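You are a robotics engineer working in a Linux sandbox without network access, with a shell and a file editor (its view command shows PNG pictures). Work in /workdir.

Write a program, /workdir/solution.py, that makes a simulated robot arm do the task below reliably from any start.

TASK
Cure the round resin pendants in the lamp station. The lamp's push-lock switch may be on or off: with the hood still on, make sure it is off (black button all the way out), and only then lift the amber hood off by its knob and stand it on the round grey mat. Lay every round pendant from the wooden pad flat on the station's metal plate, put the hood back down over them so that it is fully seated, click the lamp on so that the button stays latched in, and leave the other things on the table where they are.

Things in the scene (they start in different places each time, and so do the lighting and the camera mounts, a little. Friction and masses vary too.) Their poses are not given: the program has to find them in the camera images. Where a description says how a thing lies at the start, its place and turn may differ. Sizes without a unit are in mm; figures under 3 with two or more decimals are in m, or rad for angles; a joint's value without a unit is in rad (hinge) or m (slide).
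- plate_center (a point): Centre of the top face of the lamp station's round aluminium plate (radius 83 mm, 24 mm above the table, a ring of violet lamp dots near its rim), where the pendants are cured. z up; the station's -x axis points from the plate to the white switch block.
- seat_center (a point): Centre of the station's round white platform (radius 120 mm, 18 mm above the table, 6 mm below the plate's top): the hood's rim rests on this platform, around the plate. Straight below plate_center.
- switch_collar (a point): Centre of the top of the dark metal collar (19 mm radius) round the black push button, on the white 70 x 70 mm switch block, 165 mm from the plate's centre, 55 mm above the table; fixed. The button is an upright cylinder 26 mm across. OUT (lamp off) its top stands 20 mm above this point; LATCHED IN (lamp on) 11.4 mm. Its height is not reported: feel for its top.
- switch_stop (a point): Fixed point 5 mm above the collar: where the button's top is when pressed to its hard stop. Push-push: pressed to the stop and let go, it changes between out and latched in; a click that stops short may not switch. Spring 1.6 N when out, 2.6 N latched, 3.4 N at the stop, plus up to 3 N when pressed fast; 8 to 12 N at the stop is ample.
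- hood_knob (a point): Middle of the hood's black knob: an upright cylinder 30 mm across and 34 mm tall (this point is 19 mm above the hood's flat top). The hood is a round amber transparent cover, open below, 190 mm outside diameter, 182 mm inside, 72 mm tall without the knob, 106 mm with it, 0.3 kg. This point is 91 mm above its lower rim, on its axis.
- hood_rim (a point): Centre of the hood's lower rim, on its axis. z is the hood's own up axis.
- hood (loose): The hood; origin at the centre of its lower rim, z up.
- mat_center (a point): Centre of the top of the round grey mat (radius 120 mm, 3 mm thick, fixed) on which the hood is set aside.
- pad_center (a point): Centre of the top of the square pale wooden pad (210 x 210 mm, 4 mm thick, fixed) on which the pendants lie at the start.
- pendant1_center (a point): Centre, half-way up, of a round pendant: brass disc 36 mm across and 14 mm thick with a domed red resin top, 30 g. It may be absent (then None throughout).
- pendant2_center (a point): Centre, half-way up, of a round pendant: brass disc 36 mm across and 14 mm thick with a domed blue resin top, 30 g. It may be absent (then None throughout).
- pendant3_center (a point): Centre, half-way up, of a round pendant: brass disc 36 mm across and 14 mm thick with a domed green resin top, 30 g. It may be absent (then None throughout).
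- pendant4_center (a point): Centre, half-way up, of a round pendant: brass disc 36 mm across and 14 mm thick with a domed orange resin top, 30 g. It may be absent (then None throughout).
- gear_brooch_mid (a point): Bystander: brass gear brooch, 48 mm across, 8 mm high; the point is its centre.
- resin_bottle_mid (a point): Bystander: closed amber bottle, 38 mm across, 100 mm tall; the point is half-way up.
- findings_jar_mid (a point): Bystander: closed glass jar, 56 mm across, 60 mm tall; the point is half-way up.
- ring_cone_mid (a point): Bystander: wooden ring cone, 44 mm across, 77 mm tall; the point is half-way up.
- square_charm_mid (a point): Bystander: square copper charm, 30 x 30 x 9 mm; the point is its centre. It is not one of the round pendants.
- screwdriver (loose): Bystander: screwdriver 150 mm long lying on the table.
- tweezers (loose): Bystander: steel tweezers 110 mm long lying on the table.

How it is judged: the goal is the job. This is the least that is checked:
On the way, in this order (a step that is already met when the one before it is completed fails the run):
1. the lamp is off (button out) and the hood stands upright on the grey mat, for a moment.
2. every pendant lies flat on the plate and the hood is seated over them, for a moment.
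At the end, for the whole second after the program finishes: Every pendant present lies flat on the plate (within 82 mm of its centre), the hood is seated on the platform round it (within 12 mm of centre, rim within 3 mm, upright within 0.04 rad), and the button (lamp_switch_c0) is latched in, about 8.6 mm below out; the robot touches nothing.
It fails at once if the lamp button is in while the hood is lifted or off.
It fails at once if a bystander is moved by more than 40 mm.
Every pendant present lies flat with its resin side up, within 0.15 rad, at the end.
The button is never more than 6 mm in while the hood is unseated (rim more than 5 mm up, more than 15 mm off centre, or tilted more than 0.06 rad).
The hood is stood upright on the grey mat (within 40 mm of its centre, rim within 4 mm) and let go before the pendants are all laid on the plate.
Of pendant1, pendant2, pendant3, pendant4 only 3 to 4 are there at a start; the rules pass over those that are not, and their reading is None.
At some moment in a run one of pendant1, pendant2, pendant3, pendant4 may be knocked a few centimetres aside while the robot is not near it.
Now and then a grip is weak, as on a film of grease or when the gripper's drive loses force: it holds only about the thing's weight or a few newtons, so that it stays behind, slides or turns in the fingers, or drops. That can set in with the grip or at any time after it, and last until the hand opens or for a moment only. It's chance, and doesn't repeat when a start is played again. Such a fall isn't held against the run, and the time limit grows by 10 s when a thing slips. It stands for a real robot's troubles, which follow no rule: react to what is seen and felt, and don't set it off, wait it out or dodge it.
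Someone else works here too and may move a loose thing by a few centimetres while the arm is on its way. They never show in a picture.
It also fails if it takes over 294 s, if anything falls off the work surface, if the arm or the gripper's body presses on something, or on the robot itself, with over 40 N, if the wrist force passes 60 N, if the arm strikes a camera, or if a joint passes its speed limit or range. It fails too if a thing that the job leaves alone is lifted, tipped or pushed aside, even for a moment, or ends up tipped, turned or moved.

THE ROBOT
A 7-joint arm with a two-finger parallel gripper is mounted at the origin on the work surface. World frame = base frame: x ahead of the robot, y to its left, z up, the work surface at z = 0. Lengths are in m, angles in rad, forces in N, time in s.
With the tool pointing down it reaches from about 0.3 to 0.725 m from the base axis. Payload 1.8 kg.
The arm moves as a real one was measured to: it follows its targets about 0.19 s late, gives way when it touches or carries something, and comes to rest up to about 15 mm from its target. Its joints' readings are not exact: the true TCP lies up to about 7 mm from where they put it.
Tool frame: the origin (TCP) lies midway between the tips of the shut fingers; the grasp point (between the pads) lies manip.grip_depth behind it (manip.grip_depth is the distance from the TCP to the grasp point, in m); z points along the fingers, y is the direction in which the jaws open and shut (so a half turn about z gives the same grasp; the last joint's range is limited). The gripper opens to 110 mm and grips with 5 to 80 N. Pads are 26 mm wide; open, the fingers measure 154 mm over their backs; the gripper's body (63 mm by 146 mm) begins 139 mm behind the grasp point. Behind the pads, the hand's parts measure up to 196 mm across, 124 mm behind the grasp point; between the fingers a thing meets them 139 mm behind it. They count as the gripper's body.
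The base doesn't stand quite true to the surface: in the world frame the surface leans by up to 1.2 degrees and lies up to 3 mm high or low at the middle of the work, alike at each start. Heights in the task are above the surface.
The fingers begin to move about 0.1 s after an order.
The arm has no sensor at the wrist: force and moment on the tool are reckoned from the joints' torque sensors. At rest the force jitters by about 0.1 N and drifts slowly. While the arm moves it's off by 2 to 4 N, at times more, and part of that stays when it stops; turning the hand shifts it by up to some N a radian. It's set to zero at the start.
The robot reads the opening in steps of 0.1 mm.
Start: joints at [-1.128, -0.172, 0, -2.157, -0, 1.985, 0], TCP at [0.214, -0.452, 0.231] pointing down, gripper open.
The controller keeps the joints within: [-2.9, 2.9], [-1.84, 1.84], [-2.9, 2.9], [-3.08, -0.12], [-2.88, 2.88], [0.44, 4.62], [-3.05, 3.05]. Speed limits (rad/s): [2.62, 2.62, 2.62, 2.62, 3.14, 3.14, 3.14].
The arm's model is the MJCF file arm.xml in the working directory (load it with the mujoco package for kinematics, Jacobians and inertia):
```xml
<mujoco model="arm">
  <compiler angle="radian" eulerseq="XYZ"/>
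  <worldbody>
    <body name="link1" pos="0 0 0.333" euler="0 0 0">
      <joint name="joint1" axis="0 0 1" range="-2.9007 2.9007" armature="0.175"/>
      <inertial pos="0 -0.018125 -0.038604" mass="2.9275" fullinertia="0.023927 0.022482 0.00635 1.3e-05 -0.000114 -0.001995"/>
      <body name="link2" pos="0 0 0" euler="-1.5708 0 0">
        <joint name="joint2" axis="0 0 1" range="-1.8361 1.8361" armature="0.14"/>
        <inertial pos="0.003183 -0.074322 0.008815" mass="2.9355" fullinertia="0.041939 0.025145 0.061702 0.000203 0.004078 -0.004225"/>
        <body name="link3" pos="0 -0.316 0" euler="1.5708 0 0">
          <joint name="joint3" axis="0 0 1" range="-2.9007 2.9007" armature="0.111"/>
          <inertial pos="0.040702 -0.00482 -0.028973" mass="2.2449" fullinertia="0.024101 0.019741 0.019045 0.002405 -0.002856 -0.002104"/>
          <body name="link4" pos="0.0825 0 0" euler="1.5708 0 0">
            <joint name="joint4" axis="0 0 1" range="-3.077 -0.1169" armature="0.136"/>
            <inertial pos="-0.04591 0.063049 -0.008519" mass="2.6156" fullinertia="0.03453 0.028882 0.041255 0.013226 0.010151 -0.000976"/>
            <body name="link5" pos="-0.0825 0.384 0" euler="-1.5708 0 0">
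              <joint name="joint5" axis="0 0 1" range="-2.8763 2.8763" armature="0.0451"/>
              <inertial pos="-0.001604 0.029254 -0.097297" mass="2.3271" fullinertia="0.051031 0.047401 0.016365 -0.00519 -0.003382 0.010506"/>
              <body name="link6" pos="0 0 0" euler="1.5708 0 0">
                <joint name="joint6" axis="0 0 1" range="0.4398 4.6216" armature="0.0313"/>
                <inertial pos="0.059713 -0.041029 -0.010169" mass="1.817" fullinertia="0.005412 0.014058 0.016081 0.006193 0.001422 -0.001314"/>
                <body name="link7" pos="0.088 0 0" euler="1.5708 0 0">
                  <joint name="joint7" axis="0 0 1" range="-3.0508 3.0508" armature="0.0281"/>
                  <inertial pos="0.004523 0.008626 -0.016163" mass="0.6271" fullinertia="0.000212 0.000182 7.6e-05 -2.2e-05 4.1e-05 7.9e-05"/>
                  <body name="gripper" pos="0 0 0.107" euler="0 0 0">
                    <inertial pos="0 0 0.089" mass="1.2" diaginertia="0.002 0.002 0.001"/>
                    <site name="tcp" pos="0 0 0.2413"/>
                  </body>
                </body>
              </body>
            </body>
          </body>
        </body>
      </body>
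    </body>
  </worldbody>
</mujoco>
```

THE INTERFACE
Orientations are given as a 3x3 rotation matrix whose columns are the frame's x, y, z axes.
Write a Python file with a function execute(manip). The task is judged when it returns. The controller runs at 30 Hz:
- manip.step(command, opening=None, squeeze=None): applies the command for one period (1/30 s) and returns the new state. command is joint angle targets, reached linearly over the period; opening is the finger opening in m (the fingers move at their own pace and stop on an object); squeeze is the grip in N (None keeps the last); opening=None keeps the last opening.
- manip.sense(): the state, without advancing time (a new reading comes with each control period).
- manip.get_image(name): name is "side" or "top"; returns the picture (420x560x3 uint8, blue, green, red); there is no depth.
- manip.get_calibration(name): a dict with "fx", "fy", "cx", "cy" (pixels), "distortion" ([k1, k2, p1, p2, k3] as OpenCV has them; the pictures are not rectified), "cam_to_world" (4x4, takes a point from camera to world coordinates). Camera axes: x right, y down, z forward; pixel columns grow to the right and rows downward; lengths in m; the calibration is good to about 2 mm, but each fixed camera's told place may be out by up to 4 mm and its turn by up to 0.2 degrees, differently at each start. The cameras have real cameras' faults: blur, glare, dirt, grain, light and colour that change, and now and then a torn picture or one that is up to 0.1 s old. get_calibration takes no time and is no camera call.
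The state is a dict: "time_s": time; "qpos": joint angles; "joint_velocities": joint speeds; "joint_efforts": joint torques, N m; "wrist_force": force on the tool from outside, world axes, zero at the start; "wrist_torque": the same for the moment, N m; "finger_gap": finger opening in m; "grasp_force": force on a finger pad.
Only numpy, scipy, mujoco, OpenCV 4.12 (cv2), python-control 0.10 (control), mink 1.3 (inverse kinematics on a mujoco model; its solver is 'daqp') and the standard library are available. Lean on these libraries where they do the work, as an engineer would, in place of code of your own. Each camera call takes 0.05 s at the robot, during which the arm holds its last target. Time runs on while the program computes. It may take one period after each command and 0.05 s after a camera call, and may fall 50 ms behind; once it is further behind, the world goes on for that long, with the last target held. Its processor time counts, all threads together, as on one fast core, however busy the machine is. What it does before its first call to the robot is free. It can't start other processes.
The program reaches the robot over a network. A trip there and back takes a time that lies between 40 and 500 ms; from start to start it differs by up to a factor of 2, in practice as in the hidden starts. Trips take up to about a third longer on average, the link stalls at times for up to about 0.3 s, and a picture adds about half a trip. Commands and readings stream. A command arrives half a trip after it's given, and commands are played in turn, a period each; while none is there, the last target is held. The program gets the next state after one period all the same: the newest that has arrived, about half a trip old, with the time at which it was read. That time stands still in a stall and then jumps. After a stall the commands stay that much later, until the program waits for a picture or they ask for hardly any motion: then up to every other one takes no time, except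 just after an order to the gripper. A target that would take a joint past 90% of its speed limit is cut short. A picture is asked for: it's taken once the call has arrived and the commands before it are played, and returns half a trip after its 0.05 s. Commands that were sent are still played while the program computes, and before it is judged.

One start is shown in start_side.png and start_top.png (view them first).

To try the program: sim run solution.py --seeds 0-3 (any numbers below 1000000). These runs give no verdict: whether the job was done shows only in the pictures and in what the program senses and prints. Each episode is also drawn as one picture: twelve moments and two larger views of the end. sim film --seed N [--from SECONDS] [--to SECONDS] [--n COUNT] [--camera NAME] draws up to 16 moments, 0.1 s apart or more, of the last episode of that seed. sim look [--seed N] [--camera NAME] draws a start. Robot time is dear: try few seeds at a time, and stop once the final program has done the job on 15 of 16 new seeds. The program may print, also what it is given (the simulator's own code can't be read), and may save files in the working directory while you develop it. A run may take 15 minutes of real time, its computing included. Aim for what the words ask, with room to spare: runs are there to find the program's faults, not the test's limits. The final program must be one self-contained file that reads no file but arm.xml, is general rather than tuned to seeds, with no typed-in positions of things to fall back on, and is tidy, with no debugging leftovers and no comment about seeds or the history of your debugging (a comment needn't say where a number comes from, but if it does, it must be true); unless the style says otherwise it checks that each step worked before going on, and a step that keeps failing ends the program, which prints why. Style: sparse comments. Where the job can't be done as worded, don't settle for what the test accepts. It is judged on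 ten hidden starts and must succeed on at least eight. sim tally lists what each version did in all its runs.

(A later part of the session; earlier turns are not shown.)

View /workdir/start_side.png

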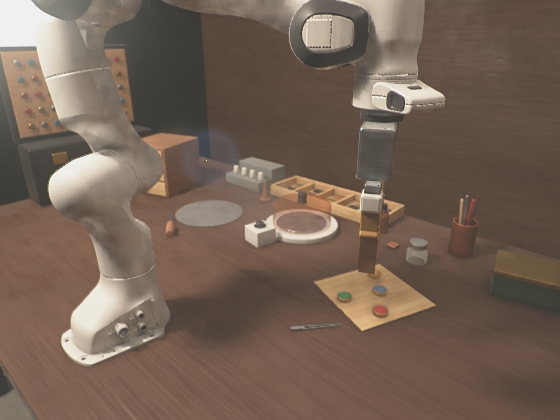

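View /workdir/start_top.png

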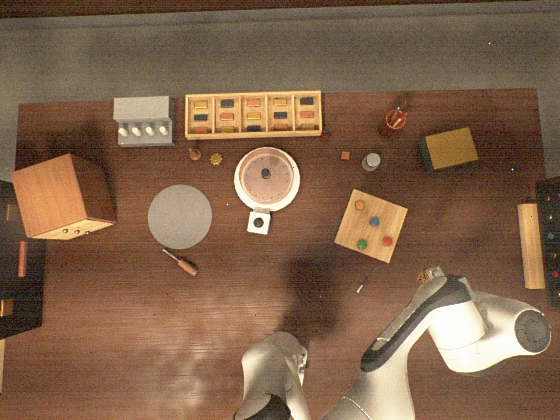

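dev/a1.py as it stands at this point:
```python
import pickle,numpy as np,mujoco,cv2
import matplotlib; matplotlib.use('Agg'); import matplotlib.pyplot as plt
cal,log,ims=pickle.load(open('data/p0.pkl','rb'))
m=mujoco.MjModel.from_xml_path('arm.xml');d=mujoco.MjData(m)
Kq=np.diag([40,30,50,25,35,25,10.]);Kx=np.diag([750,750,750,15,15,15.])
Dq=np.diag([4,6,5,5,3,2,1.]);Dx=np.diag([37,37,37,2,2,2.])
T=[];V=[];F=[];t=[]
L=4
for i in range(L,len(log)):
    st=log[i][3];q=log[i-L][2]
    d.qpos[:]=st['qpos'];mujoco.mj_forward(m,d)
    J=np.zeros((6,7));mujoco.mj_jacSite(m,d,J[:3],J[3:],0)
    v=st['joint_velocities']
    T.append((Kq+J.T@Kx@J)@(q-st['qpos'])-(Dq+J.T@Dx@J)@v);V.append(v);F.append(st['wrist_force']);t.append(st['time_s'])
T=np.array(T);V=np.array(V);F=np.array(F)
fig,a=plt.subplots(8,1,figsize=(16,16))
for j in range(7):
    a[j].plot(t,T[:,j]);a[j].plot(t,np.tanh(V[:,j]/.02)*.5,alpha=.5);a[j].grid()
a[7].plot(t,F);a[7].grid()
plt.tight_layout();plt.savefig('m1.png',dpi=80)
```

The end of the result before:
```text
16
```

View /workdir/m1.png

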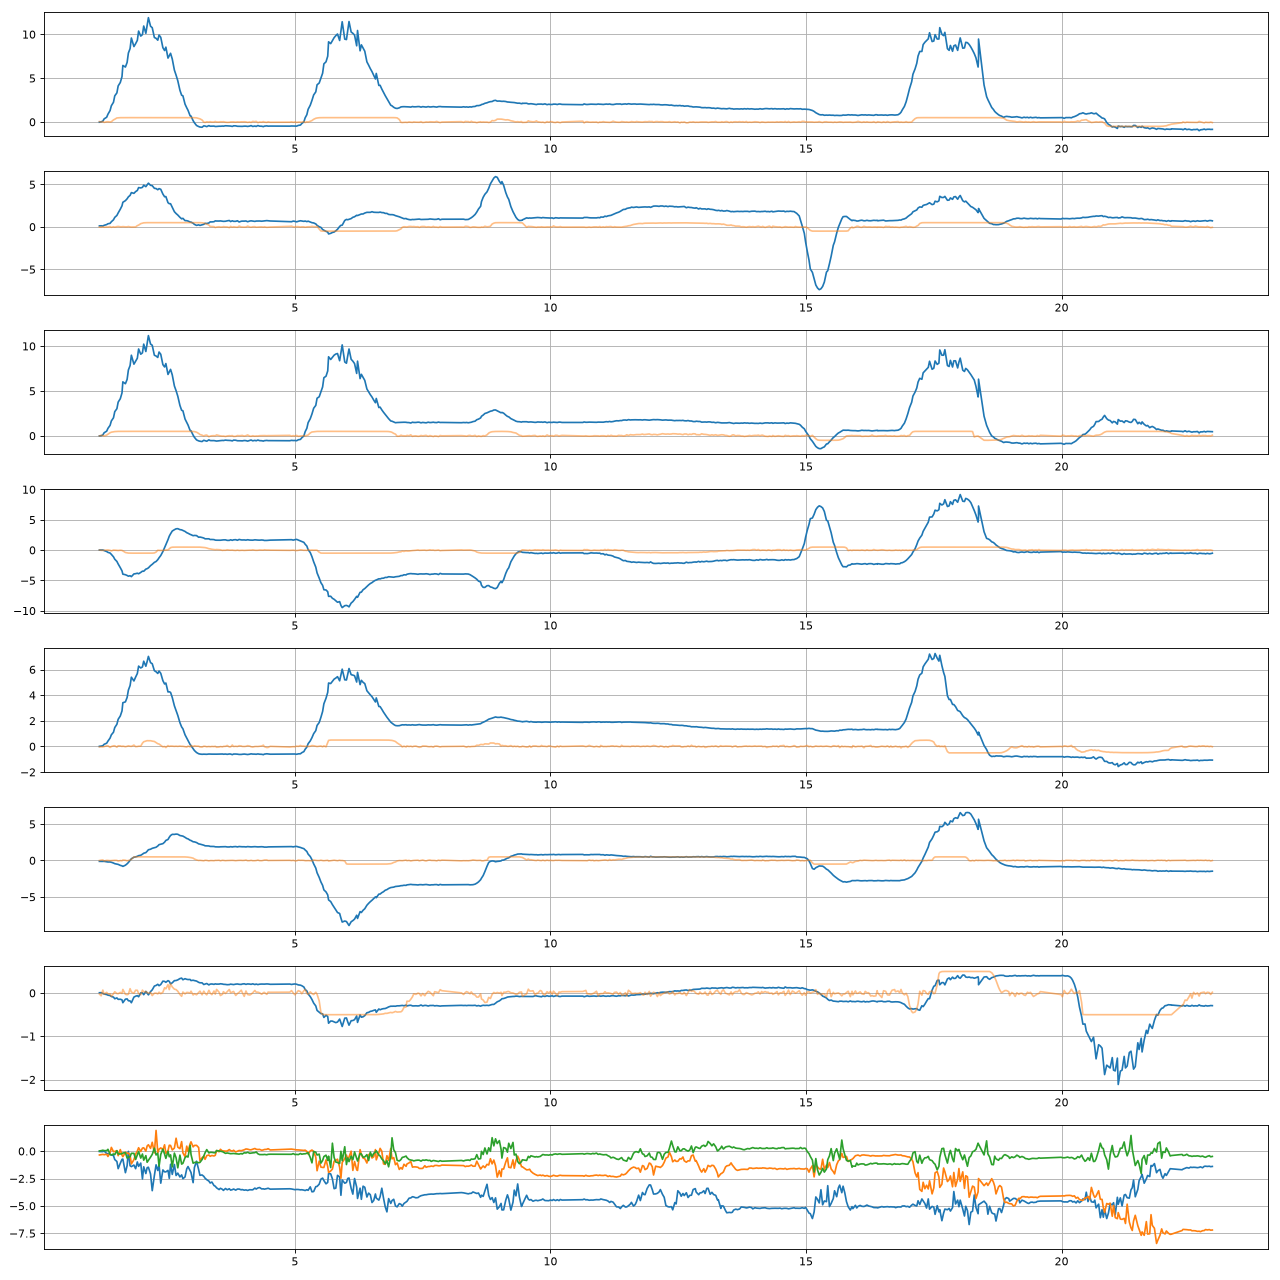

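```bash
cd /workdir; cat > dev/a1.py <<'E'
import pickle,numpy as np,mujoco,cv2
import matplotlib; matplotlib.use('Agg'); import matplotlib.pyplot as plt
from scipy.optimize import least_squares
cal,log,ims=pickle.load(open('data/p0.pkl','rb'))
Q=np.array([l[3]['qpos'] for l in log]);C=np.array([l[2] for l in log]);V=np.array([l[3]['joint_velocities'] for l in log]);t=np.array([l[3]['time_s'] for l in log])
print(np.round(np.diff(t)[:60],3))
fig,a=plt.subplots(7,2,figsize=(18,16),width_ratios=[3,1])
n=np.arange(len(t))
for j in range(7):
    def sim(p):
        L,tau,fp,fn=p;c=np.interp(n-L,n,C[:,j]);q=Q[0,j];o=[]
        for x in c:
            e=x-q; e=e-np.clip(e,-fn,fp); q+=e*(1-np.exp(-1/30/tau));o.append(q)
        return np.array(o)
    r=least_squares(lambda p:sim(p)-Q[:,j],[5,.15,.01,.01],loss='soft_l1',f_scale=.002)
    print(j,r.x.round(4),np.abs(r.fun).mean())
    a[j,0].plot(n,(C[:,j]-Q[:,j])*1e3);a[j,0].plot(n,(C[:,j]-sim(r.x))*1e3);a[j,0].plot(n,np.tanh(V[:,j]/.02)*10,alpha=.5);a[j,0].grid();a[j,0].set_ylim(-60,60)
    e=np.interp(n-r.x[0],n,C[:,j])-Q[:,j]
    a[j,1].plot(V[:,j],e*1e3,'.-',ms=2,lw=.3);a[j,1].grid();a[j,1].set_xlim(-.2,.2);a[j,1].set_ylim(-60,60)
plt.tight_layout();plt.savefig('m1.png',dpi=80)
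E
python3 dev/a1.py; ls pics | wc -l
```

View /workdir/m1.png

```text
[0.025 0.033 0.042 0.025 0.033 0.033 0.025 0.05  0.025 0.042 0.025 0.042
 0.025 0.042 0.025 0.042 0.033 0.017 0.05  0.033 0.025 0.033 0.025 0.05
 0.033 0.033 0.025 0.042 0.033 0.025 0.042 0.025 0.025 0.042 0.033 0.042
 0.033 0.033 0.025 0.033 0.042 0.033 0.025 0.042 0.025 0.025 0.033 0.042
 0.033 0.033 0.042 0.033 0.025 0.042 0.033 0.025 0.042 0.017 0.042 0.025]
0 [6.5927e+00 6.0200e-02 6.4000e-03 1.4500e-02] 0.0031896940117398056
1 [7.7634 0.1307 0.0079 0.0127] 0.006737599451703218
2 [7.3622e+00 3.5000e-02 2.8000e-03 7.8000e-03] 0.004278560204218224
3 [6.046  0.1589 0.0111 0.0159] 0.00472924101117516
4 [6.4757 0.1027 0.0203 0.0203] 0.0019369632556432727
5 [8.739  0.0201 0.014  0.0187] 0.0074593777414475254
6 [5.9215 0.1002 0.0263 0.0183] 0.0023403075332412556
18
scipy/optimize/_lsq/least_squares.py:235: RuntimeWarning: overflow encountered in square
  z = (f / f_scale) ** 2
/workdir/dev/a1.py:13: RuntimeWarning: overflow encountered in scalar multiply
  e=x-q; e=e-np.clip(e,-fn,fp); q+=e*(1-np.exp(-1/30/tau));o.append(q)
```

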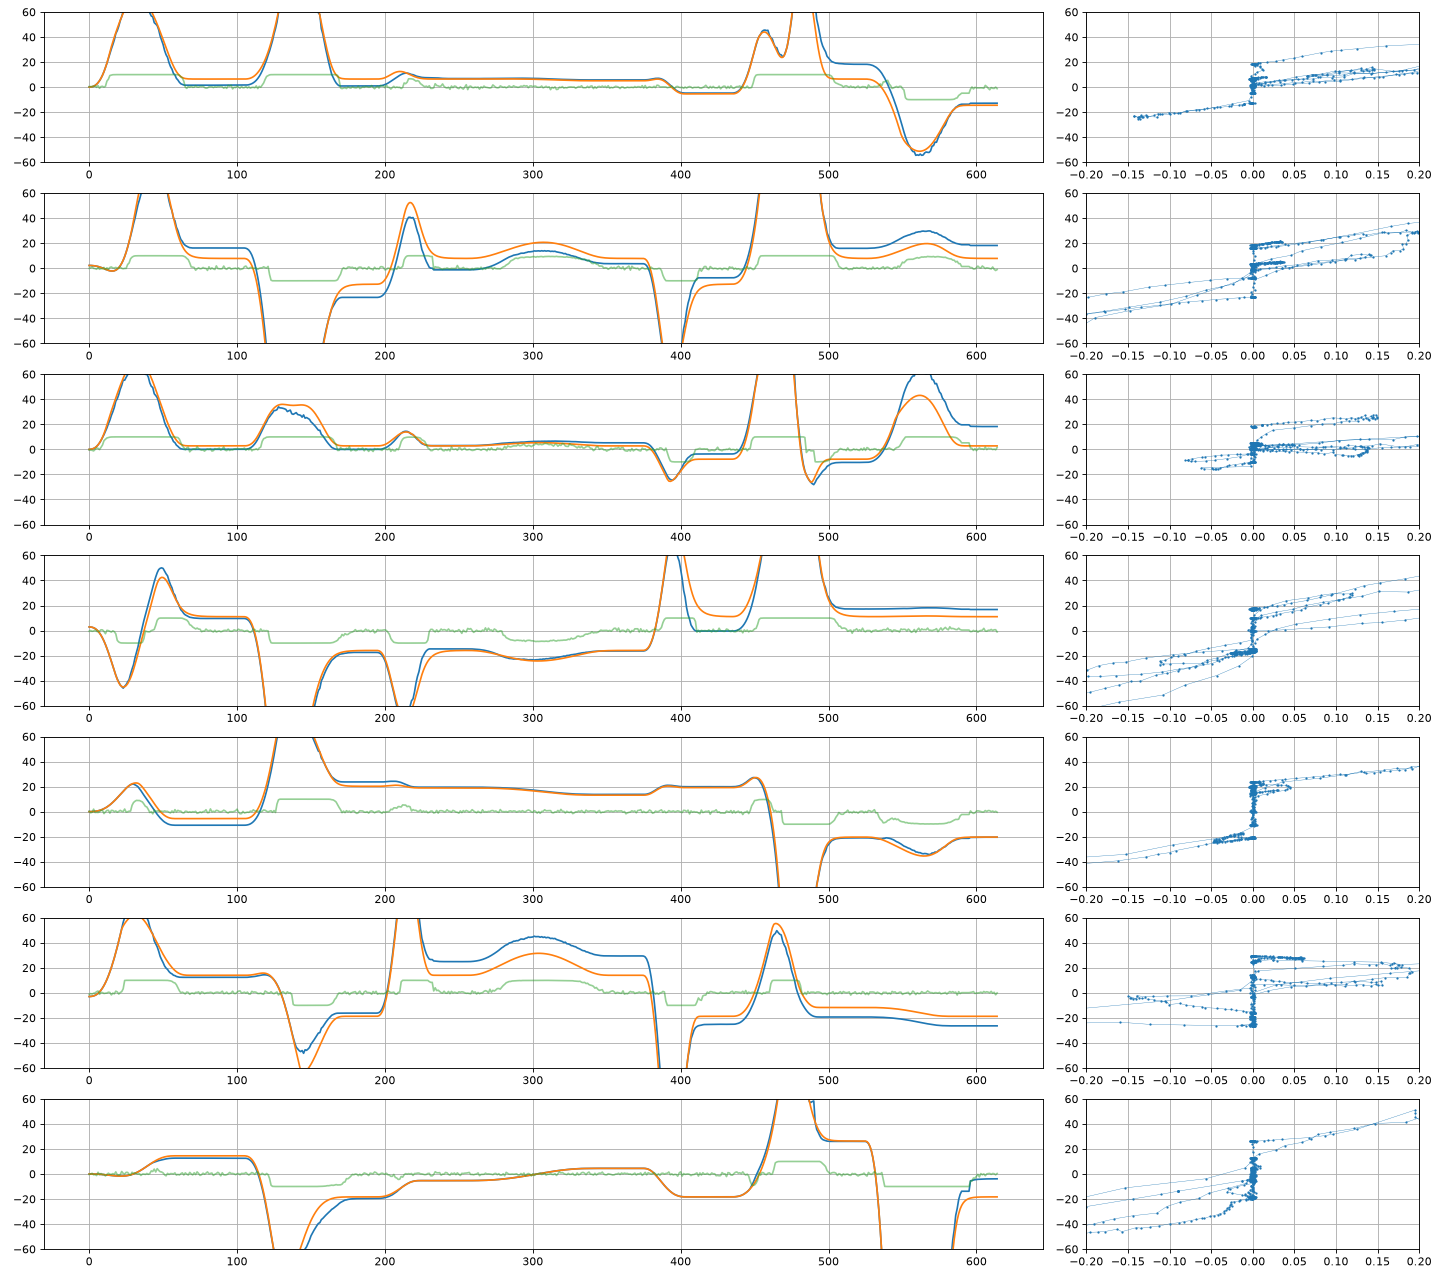

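```bash
cd /workdir; cat > dev/fit.py <<'E'
import pickle,numpy as np,mujoco
import matplotlib; matplotlib.use('Agg'); import matplotlib.pyplot as plt
from scipy.optimize import least_squares
cal,log,ims=pickle.load(open('data/p0.pkl','rb'))
Q=np.array([l[3]['qpos'] for l in log]);C=np.array([l[2] for l in log]);V=np.array([l[3]['joint_velocities'] for l in log]);t=np.array([l[3]['time_s'] for l in log])
m=mujoco.MjModel.from_xml_path('arm.xml');d=mujoco.MjData(m)
m.opt.gravity[:]=0
n=np.arange(len(t))
# command clock: one period each, plus the picture pauses
gap=np.r_[0,np.diff(t)];tc=t[0]+np.cumsum(np.where(gap>.2,gap,1/30))-1/30
print((t-tc)[::20].round(3))
from scipy.signal import savgol_filter
A=savgol_filter(V,7,2,deriv=1,delta=1/30,axis=0)
JJ=[];MA=[]
for i in n:
    d.qpos[:]=Q[i];d.qvel[:]=V[i];mujoco.mj_forward(m,d)
    J=np.zeros((6,7));mujoco.mj_jacBody(m,d,J[:3],J[3:],m.body('gripper').id);JJ.append(J)
    M=np.zeros(7);mujoco.mj_mulM(m,d,M,A[i]);MA.append(M+d.qfrc_bias)
JJ=np.array(JJ);MA=np.array(MA)
Kq0=np.array([40,30,50,25,35,25,10.]);Dq0=np.array([4,6,5,5,3,2,1.])
def tau(p):
    L,kx,kr,dx,dr=p[:5]
    c=np.array([np.interp(t-L,tc,C[:,j]) for j in range(7)]).T
    e=c-Q
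    K=np.einsum('nij,i,nik->njk',JJ,np.r_[[kx]*3,[kr]*3],JJ)+np.diag(Kq0)
    D=np.einsum('nij,i,nik->njk',JJ,np.r_[[dx]*3,[dr]*3],JJ)+np.diag(Dq0)
    return np.einsum('njk,nk->nj',K,e)-np.einsum('njk,nk->nj',D,V)-MA
def res(p):
    r=tau(p)-p[5:12]*np.sign(V)-p[12:19]*V-p[19:26]
    return (r*(abs(V)>.012)/(1+5*np.linalg.norm(V,axis=1))[:,None]).ravel()
r=least_squares(res,np.r_[.15,400,15,37,2,[.5]*7,[0]*14],x_scale='jac',loss='soft_l1',f_scale=.1)
np.set_printoptions(precision=3,suppress=True);print(r.x[:5],r.x[5:].reshape(3,7),r.cost)
T=tau(r.x)-r.x[12:19]*V
fig,a=plt.subplots(7,1,figsize=(16,14))
for j in range(7):
    a[j].plot(t,T[:,j]);a[j].plot(t,np.tanh(V[:,j]/.01)*r.x[5+j],alpha=.5);a[j].grid();a[j].set_ylim(-2,2)
plt.tight_layout();plt.savefig('m1.png',dpi=80)
E
python3 dev/fit.py
```

View /workdir/m1.png

```text
[ 0.     0.    -0.008 -0.017  0.    -0.     0.008 -0.008  0.     0.008
  0.008  0.     0.     0.     0.008  0.     0.    -0.008  0.008  0.
  0.     0.008  0.008  0.008  0.     0.    -0.008 -0.017 -0.017 -0.017
 -0.183]
[  0.14  270.141  11.713  22.539   2.003] [[ 0.499  0.789  0.392  0.681  0.818  0.758  0.367]
 [ 4.462  2.195  3.996  1.406  2.026  0.46  -0.037]
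 [ 0.029 -0.112  0.058 -0.418  0.135 -0.125  0.111]] 3.081899229618354
```

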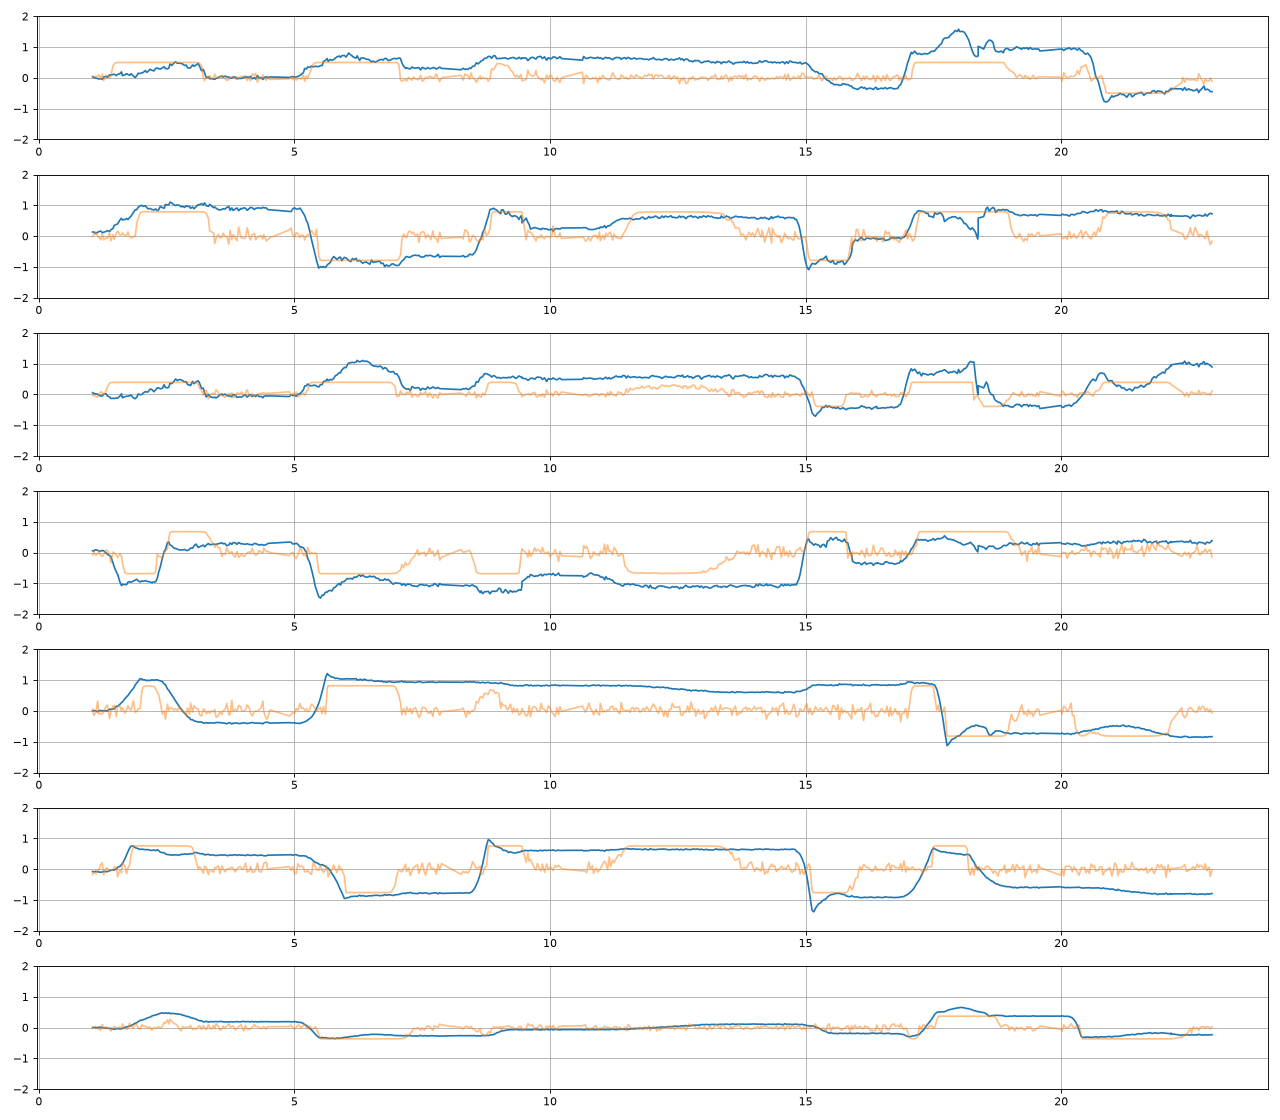

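```bash
cd /workdir; ls pics | wc -l; python3 -c "
import cv2,numpy as np,pickle,glob
cal,log,ims=pickle.load(open('data/p0.pkl','rb'))
T=np.mean([i[2] for i in ims[:6:2]],0).astype('uint8');S=np.mean([i[2] for i in ims[1:6:2]],0).astype('uint8')
a=cv2.resize(T[140:280,130:430],None,fx=5,fy=5,interpolation=cv2.INTER_CUBIC)
b=cv2.resize(ims[7][2][150:340,150:450],None,fx=5,fy=5,interpolation=cv2.INTER_CUBIC)
cv2.imwrite('m1.png',np.vstack([a,b]))
I=[cv2.imread(f'pics/look_{i}.png')[110:310,100:450] for i in range(5,5+20) if glob.glob(f'pics/look_{i}.png')]
I+=[I[0]*0]*(-len(I)%4)
cv2.imwrite('m2.png',cv2.resize(np.vstack([np.hstack(I[i:i+4]) for i in range(0,len(I),4)]),None,fx=1.4,fy=1.4))
"
```

View /workdir/m1.png

View /workdir/m2.png

```text
49
```

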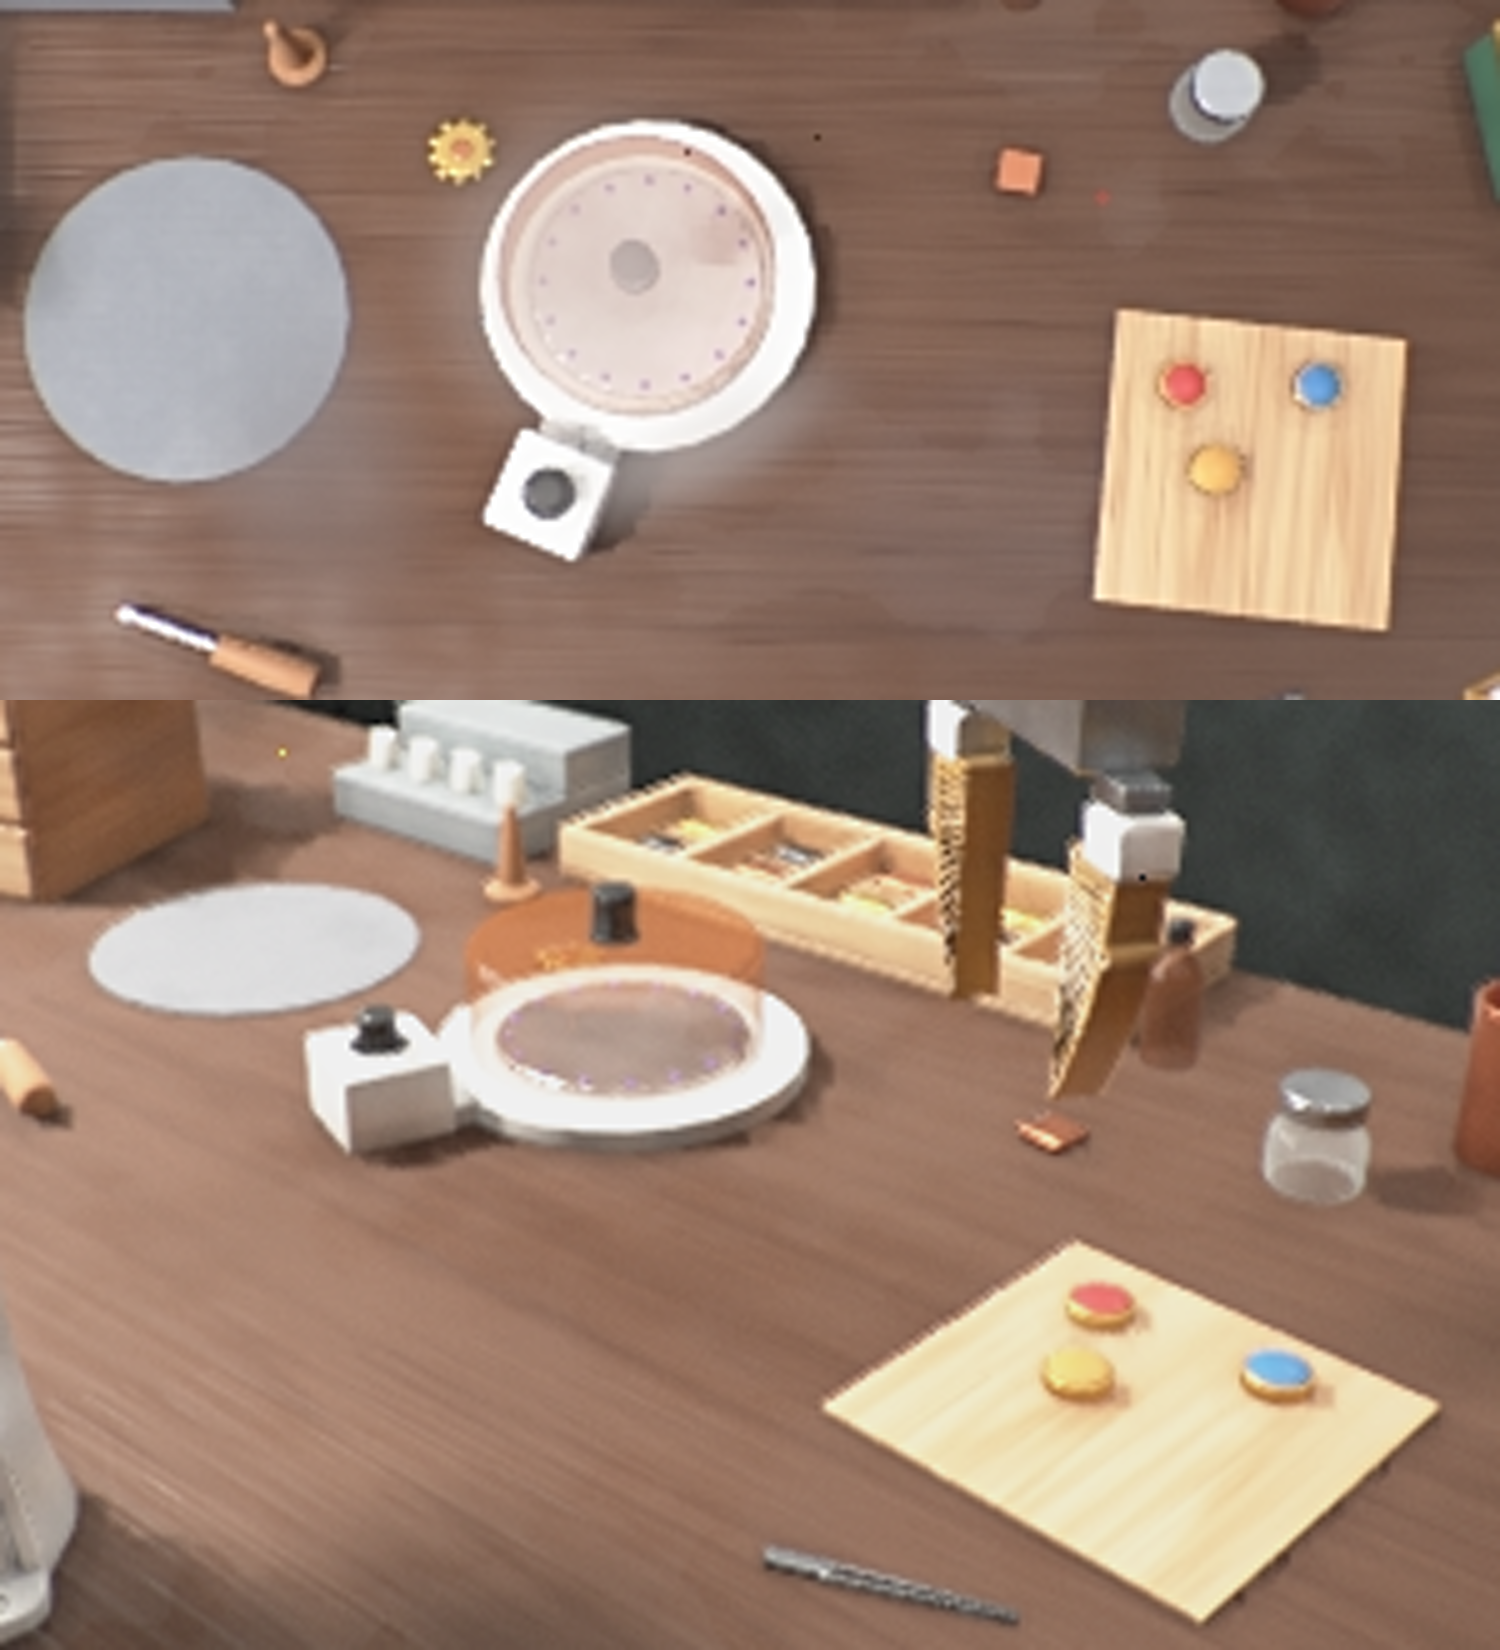

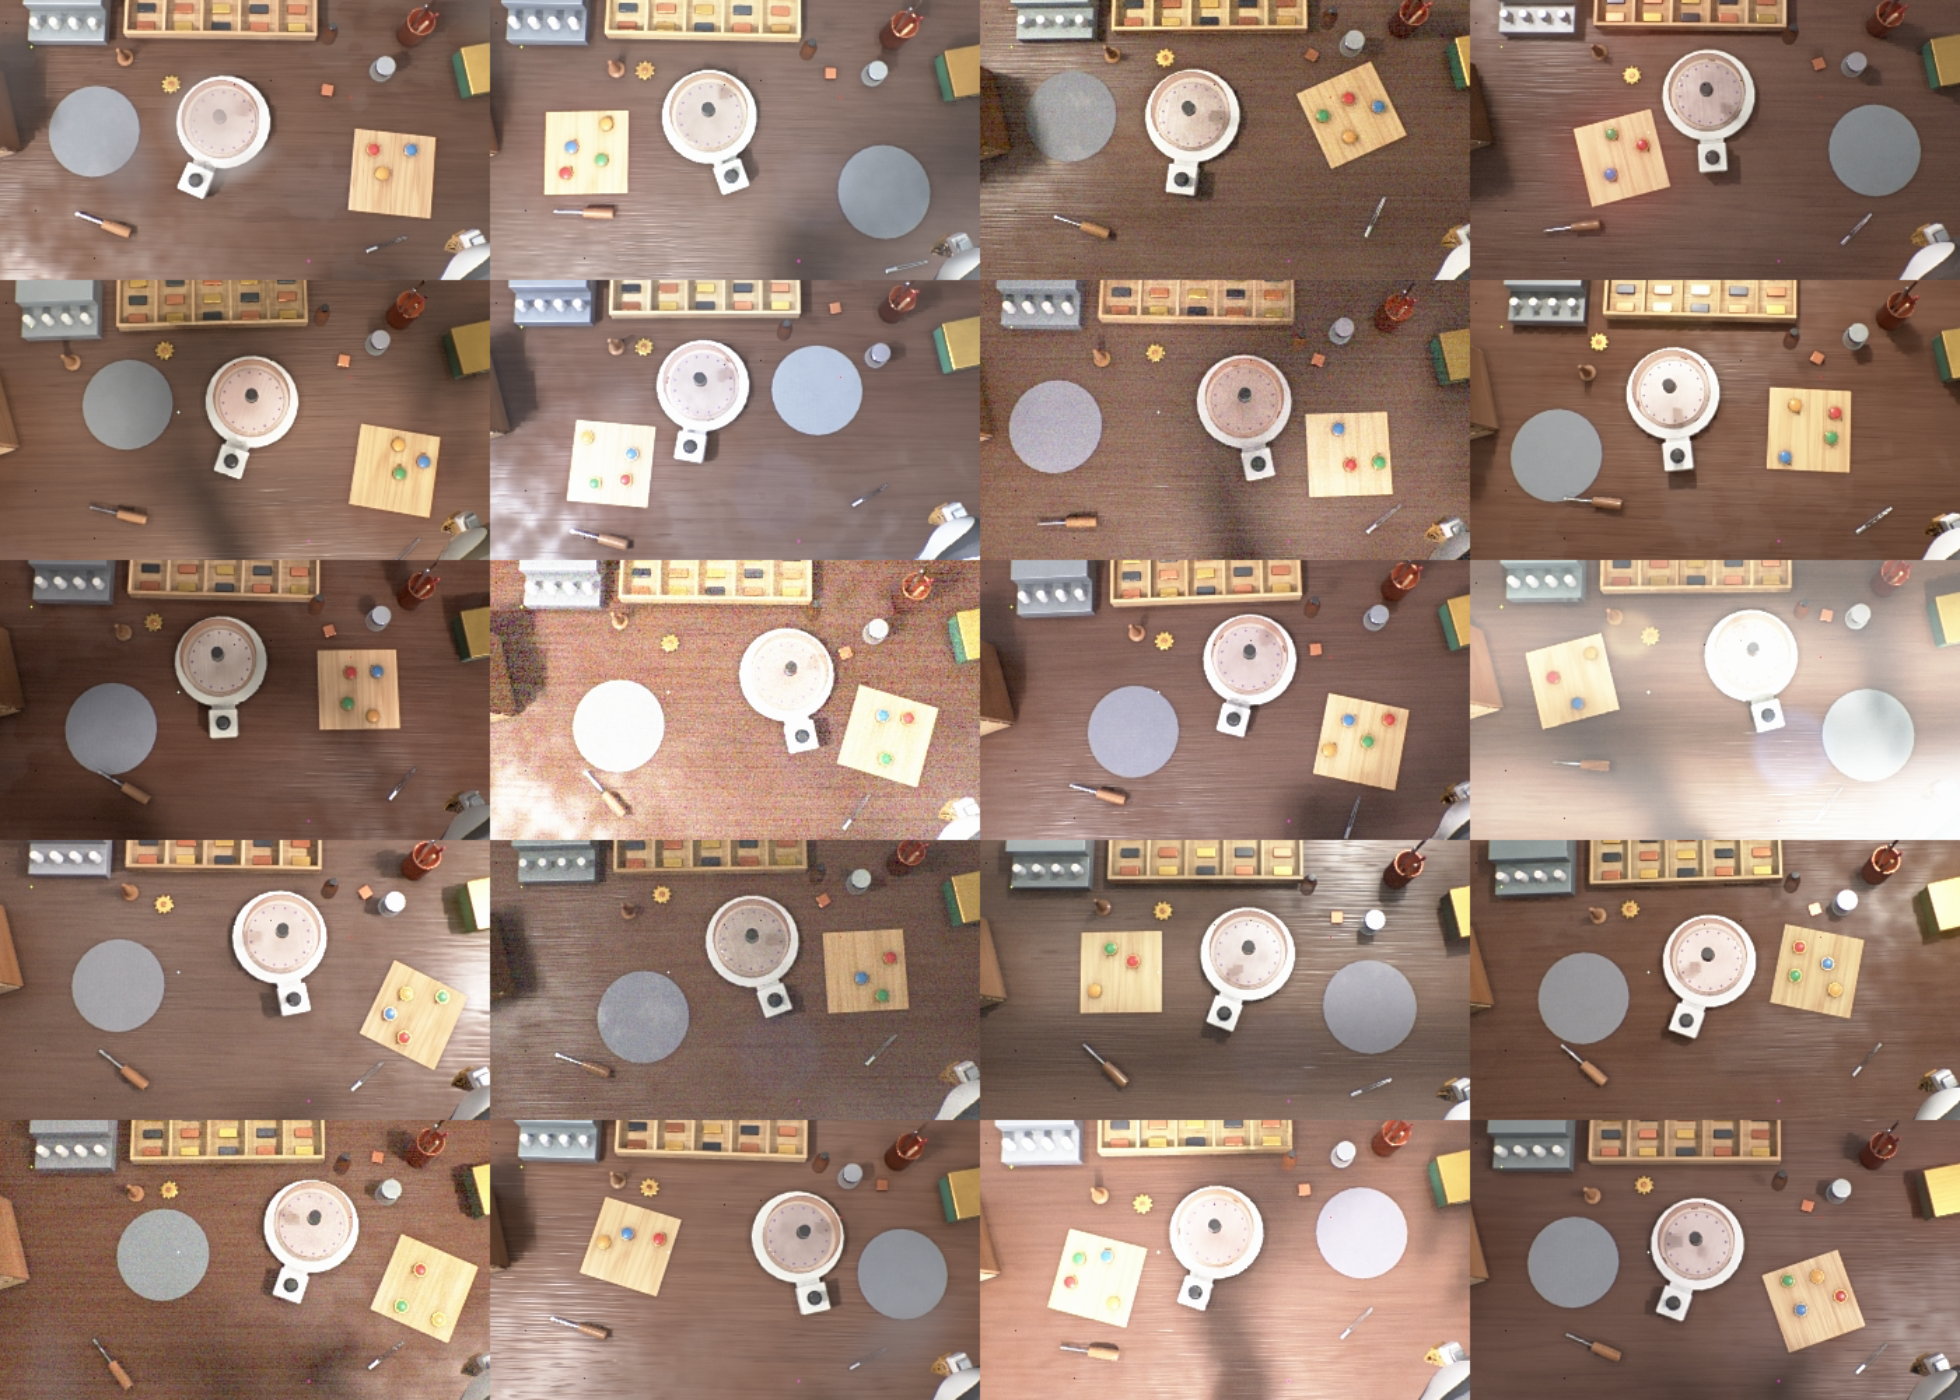

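```bash
cd /workdir; mkdir -p data/top data/side; for s in $(seq 0 43); do cp pics/look_$((s+5)).png data/top/$s.png; done; for s in 0 1 2 3; do cp pics/look_$((s+1)).png data/side/$s.png; done
for s in 5 9 11 18; do f=$(sim look --seed $s --camera side | awk '{print $2}'); cp $f data/side/$s.png; done
python3 -c "
import cv2,numpy as np
I=[cv2.imread(f'data/top/{i}.png')[110:310,100:450] for i in range(20,44)]
cv2.imwrite('m2.png',cv2.resize(np.vstack([np.hstack(I[i:i+4]) for i in range(0,len(I),4)]),None,fx=1.3,fy=1.3))
I=[cv2.resize(np.hstack([cv2.imread(f'data/top/{i}.png')[130:290,120:440],cv2.imread(f'data/side/{i}.png')[170:330,140:460]]),None,fx=2.5,fy=2.5) for i in (5,9,11,18)]
cv2.imwrite('m1.png',np.vstack(I))
"
(for s in $(seq 44 79); do f=$(sim look --seed $s --camera top | awk '{print $2}'); cp $f data/top/$s.png; done >/dev/null 2>&1 &)
```

View /workdir/m1.png

View /workdir/m2.png

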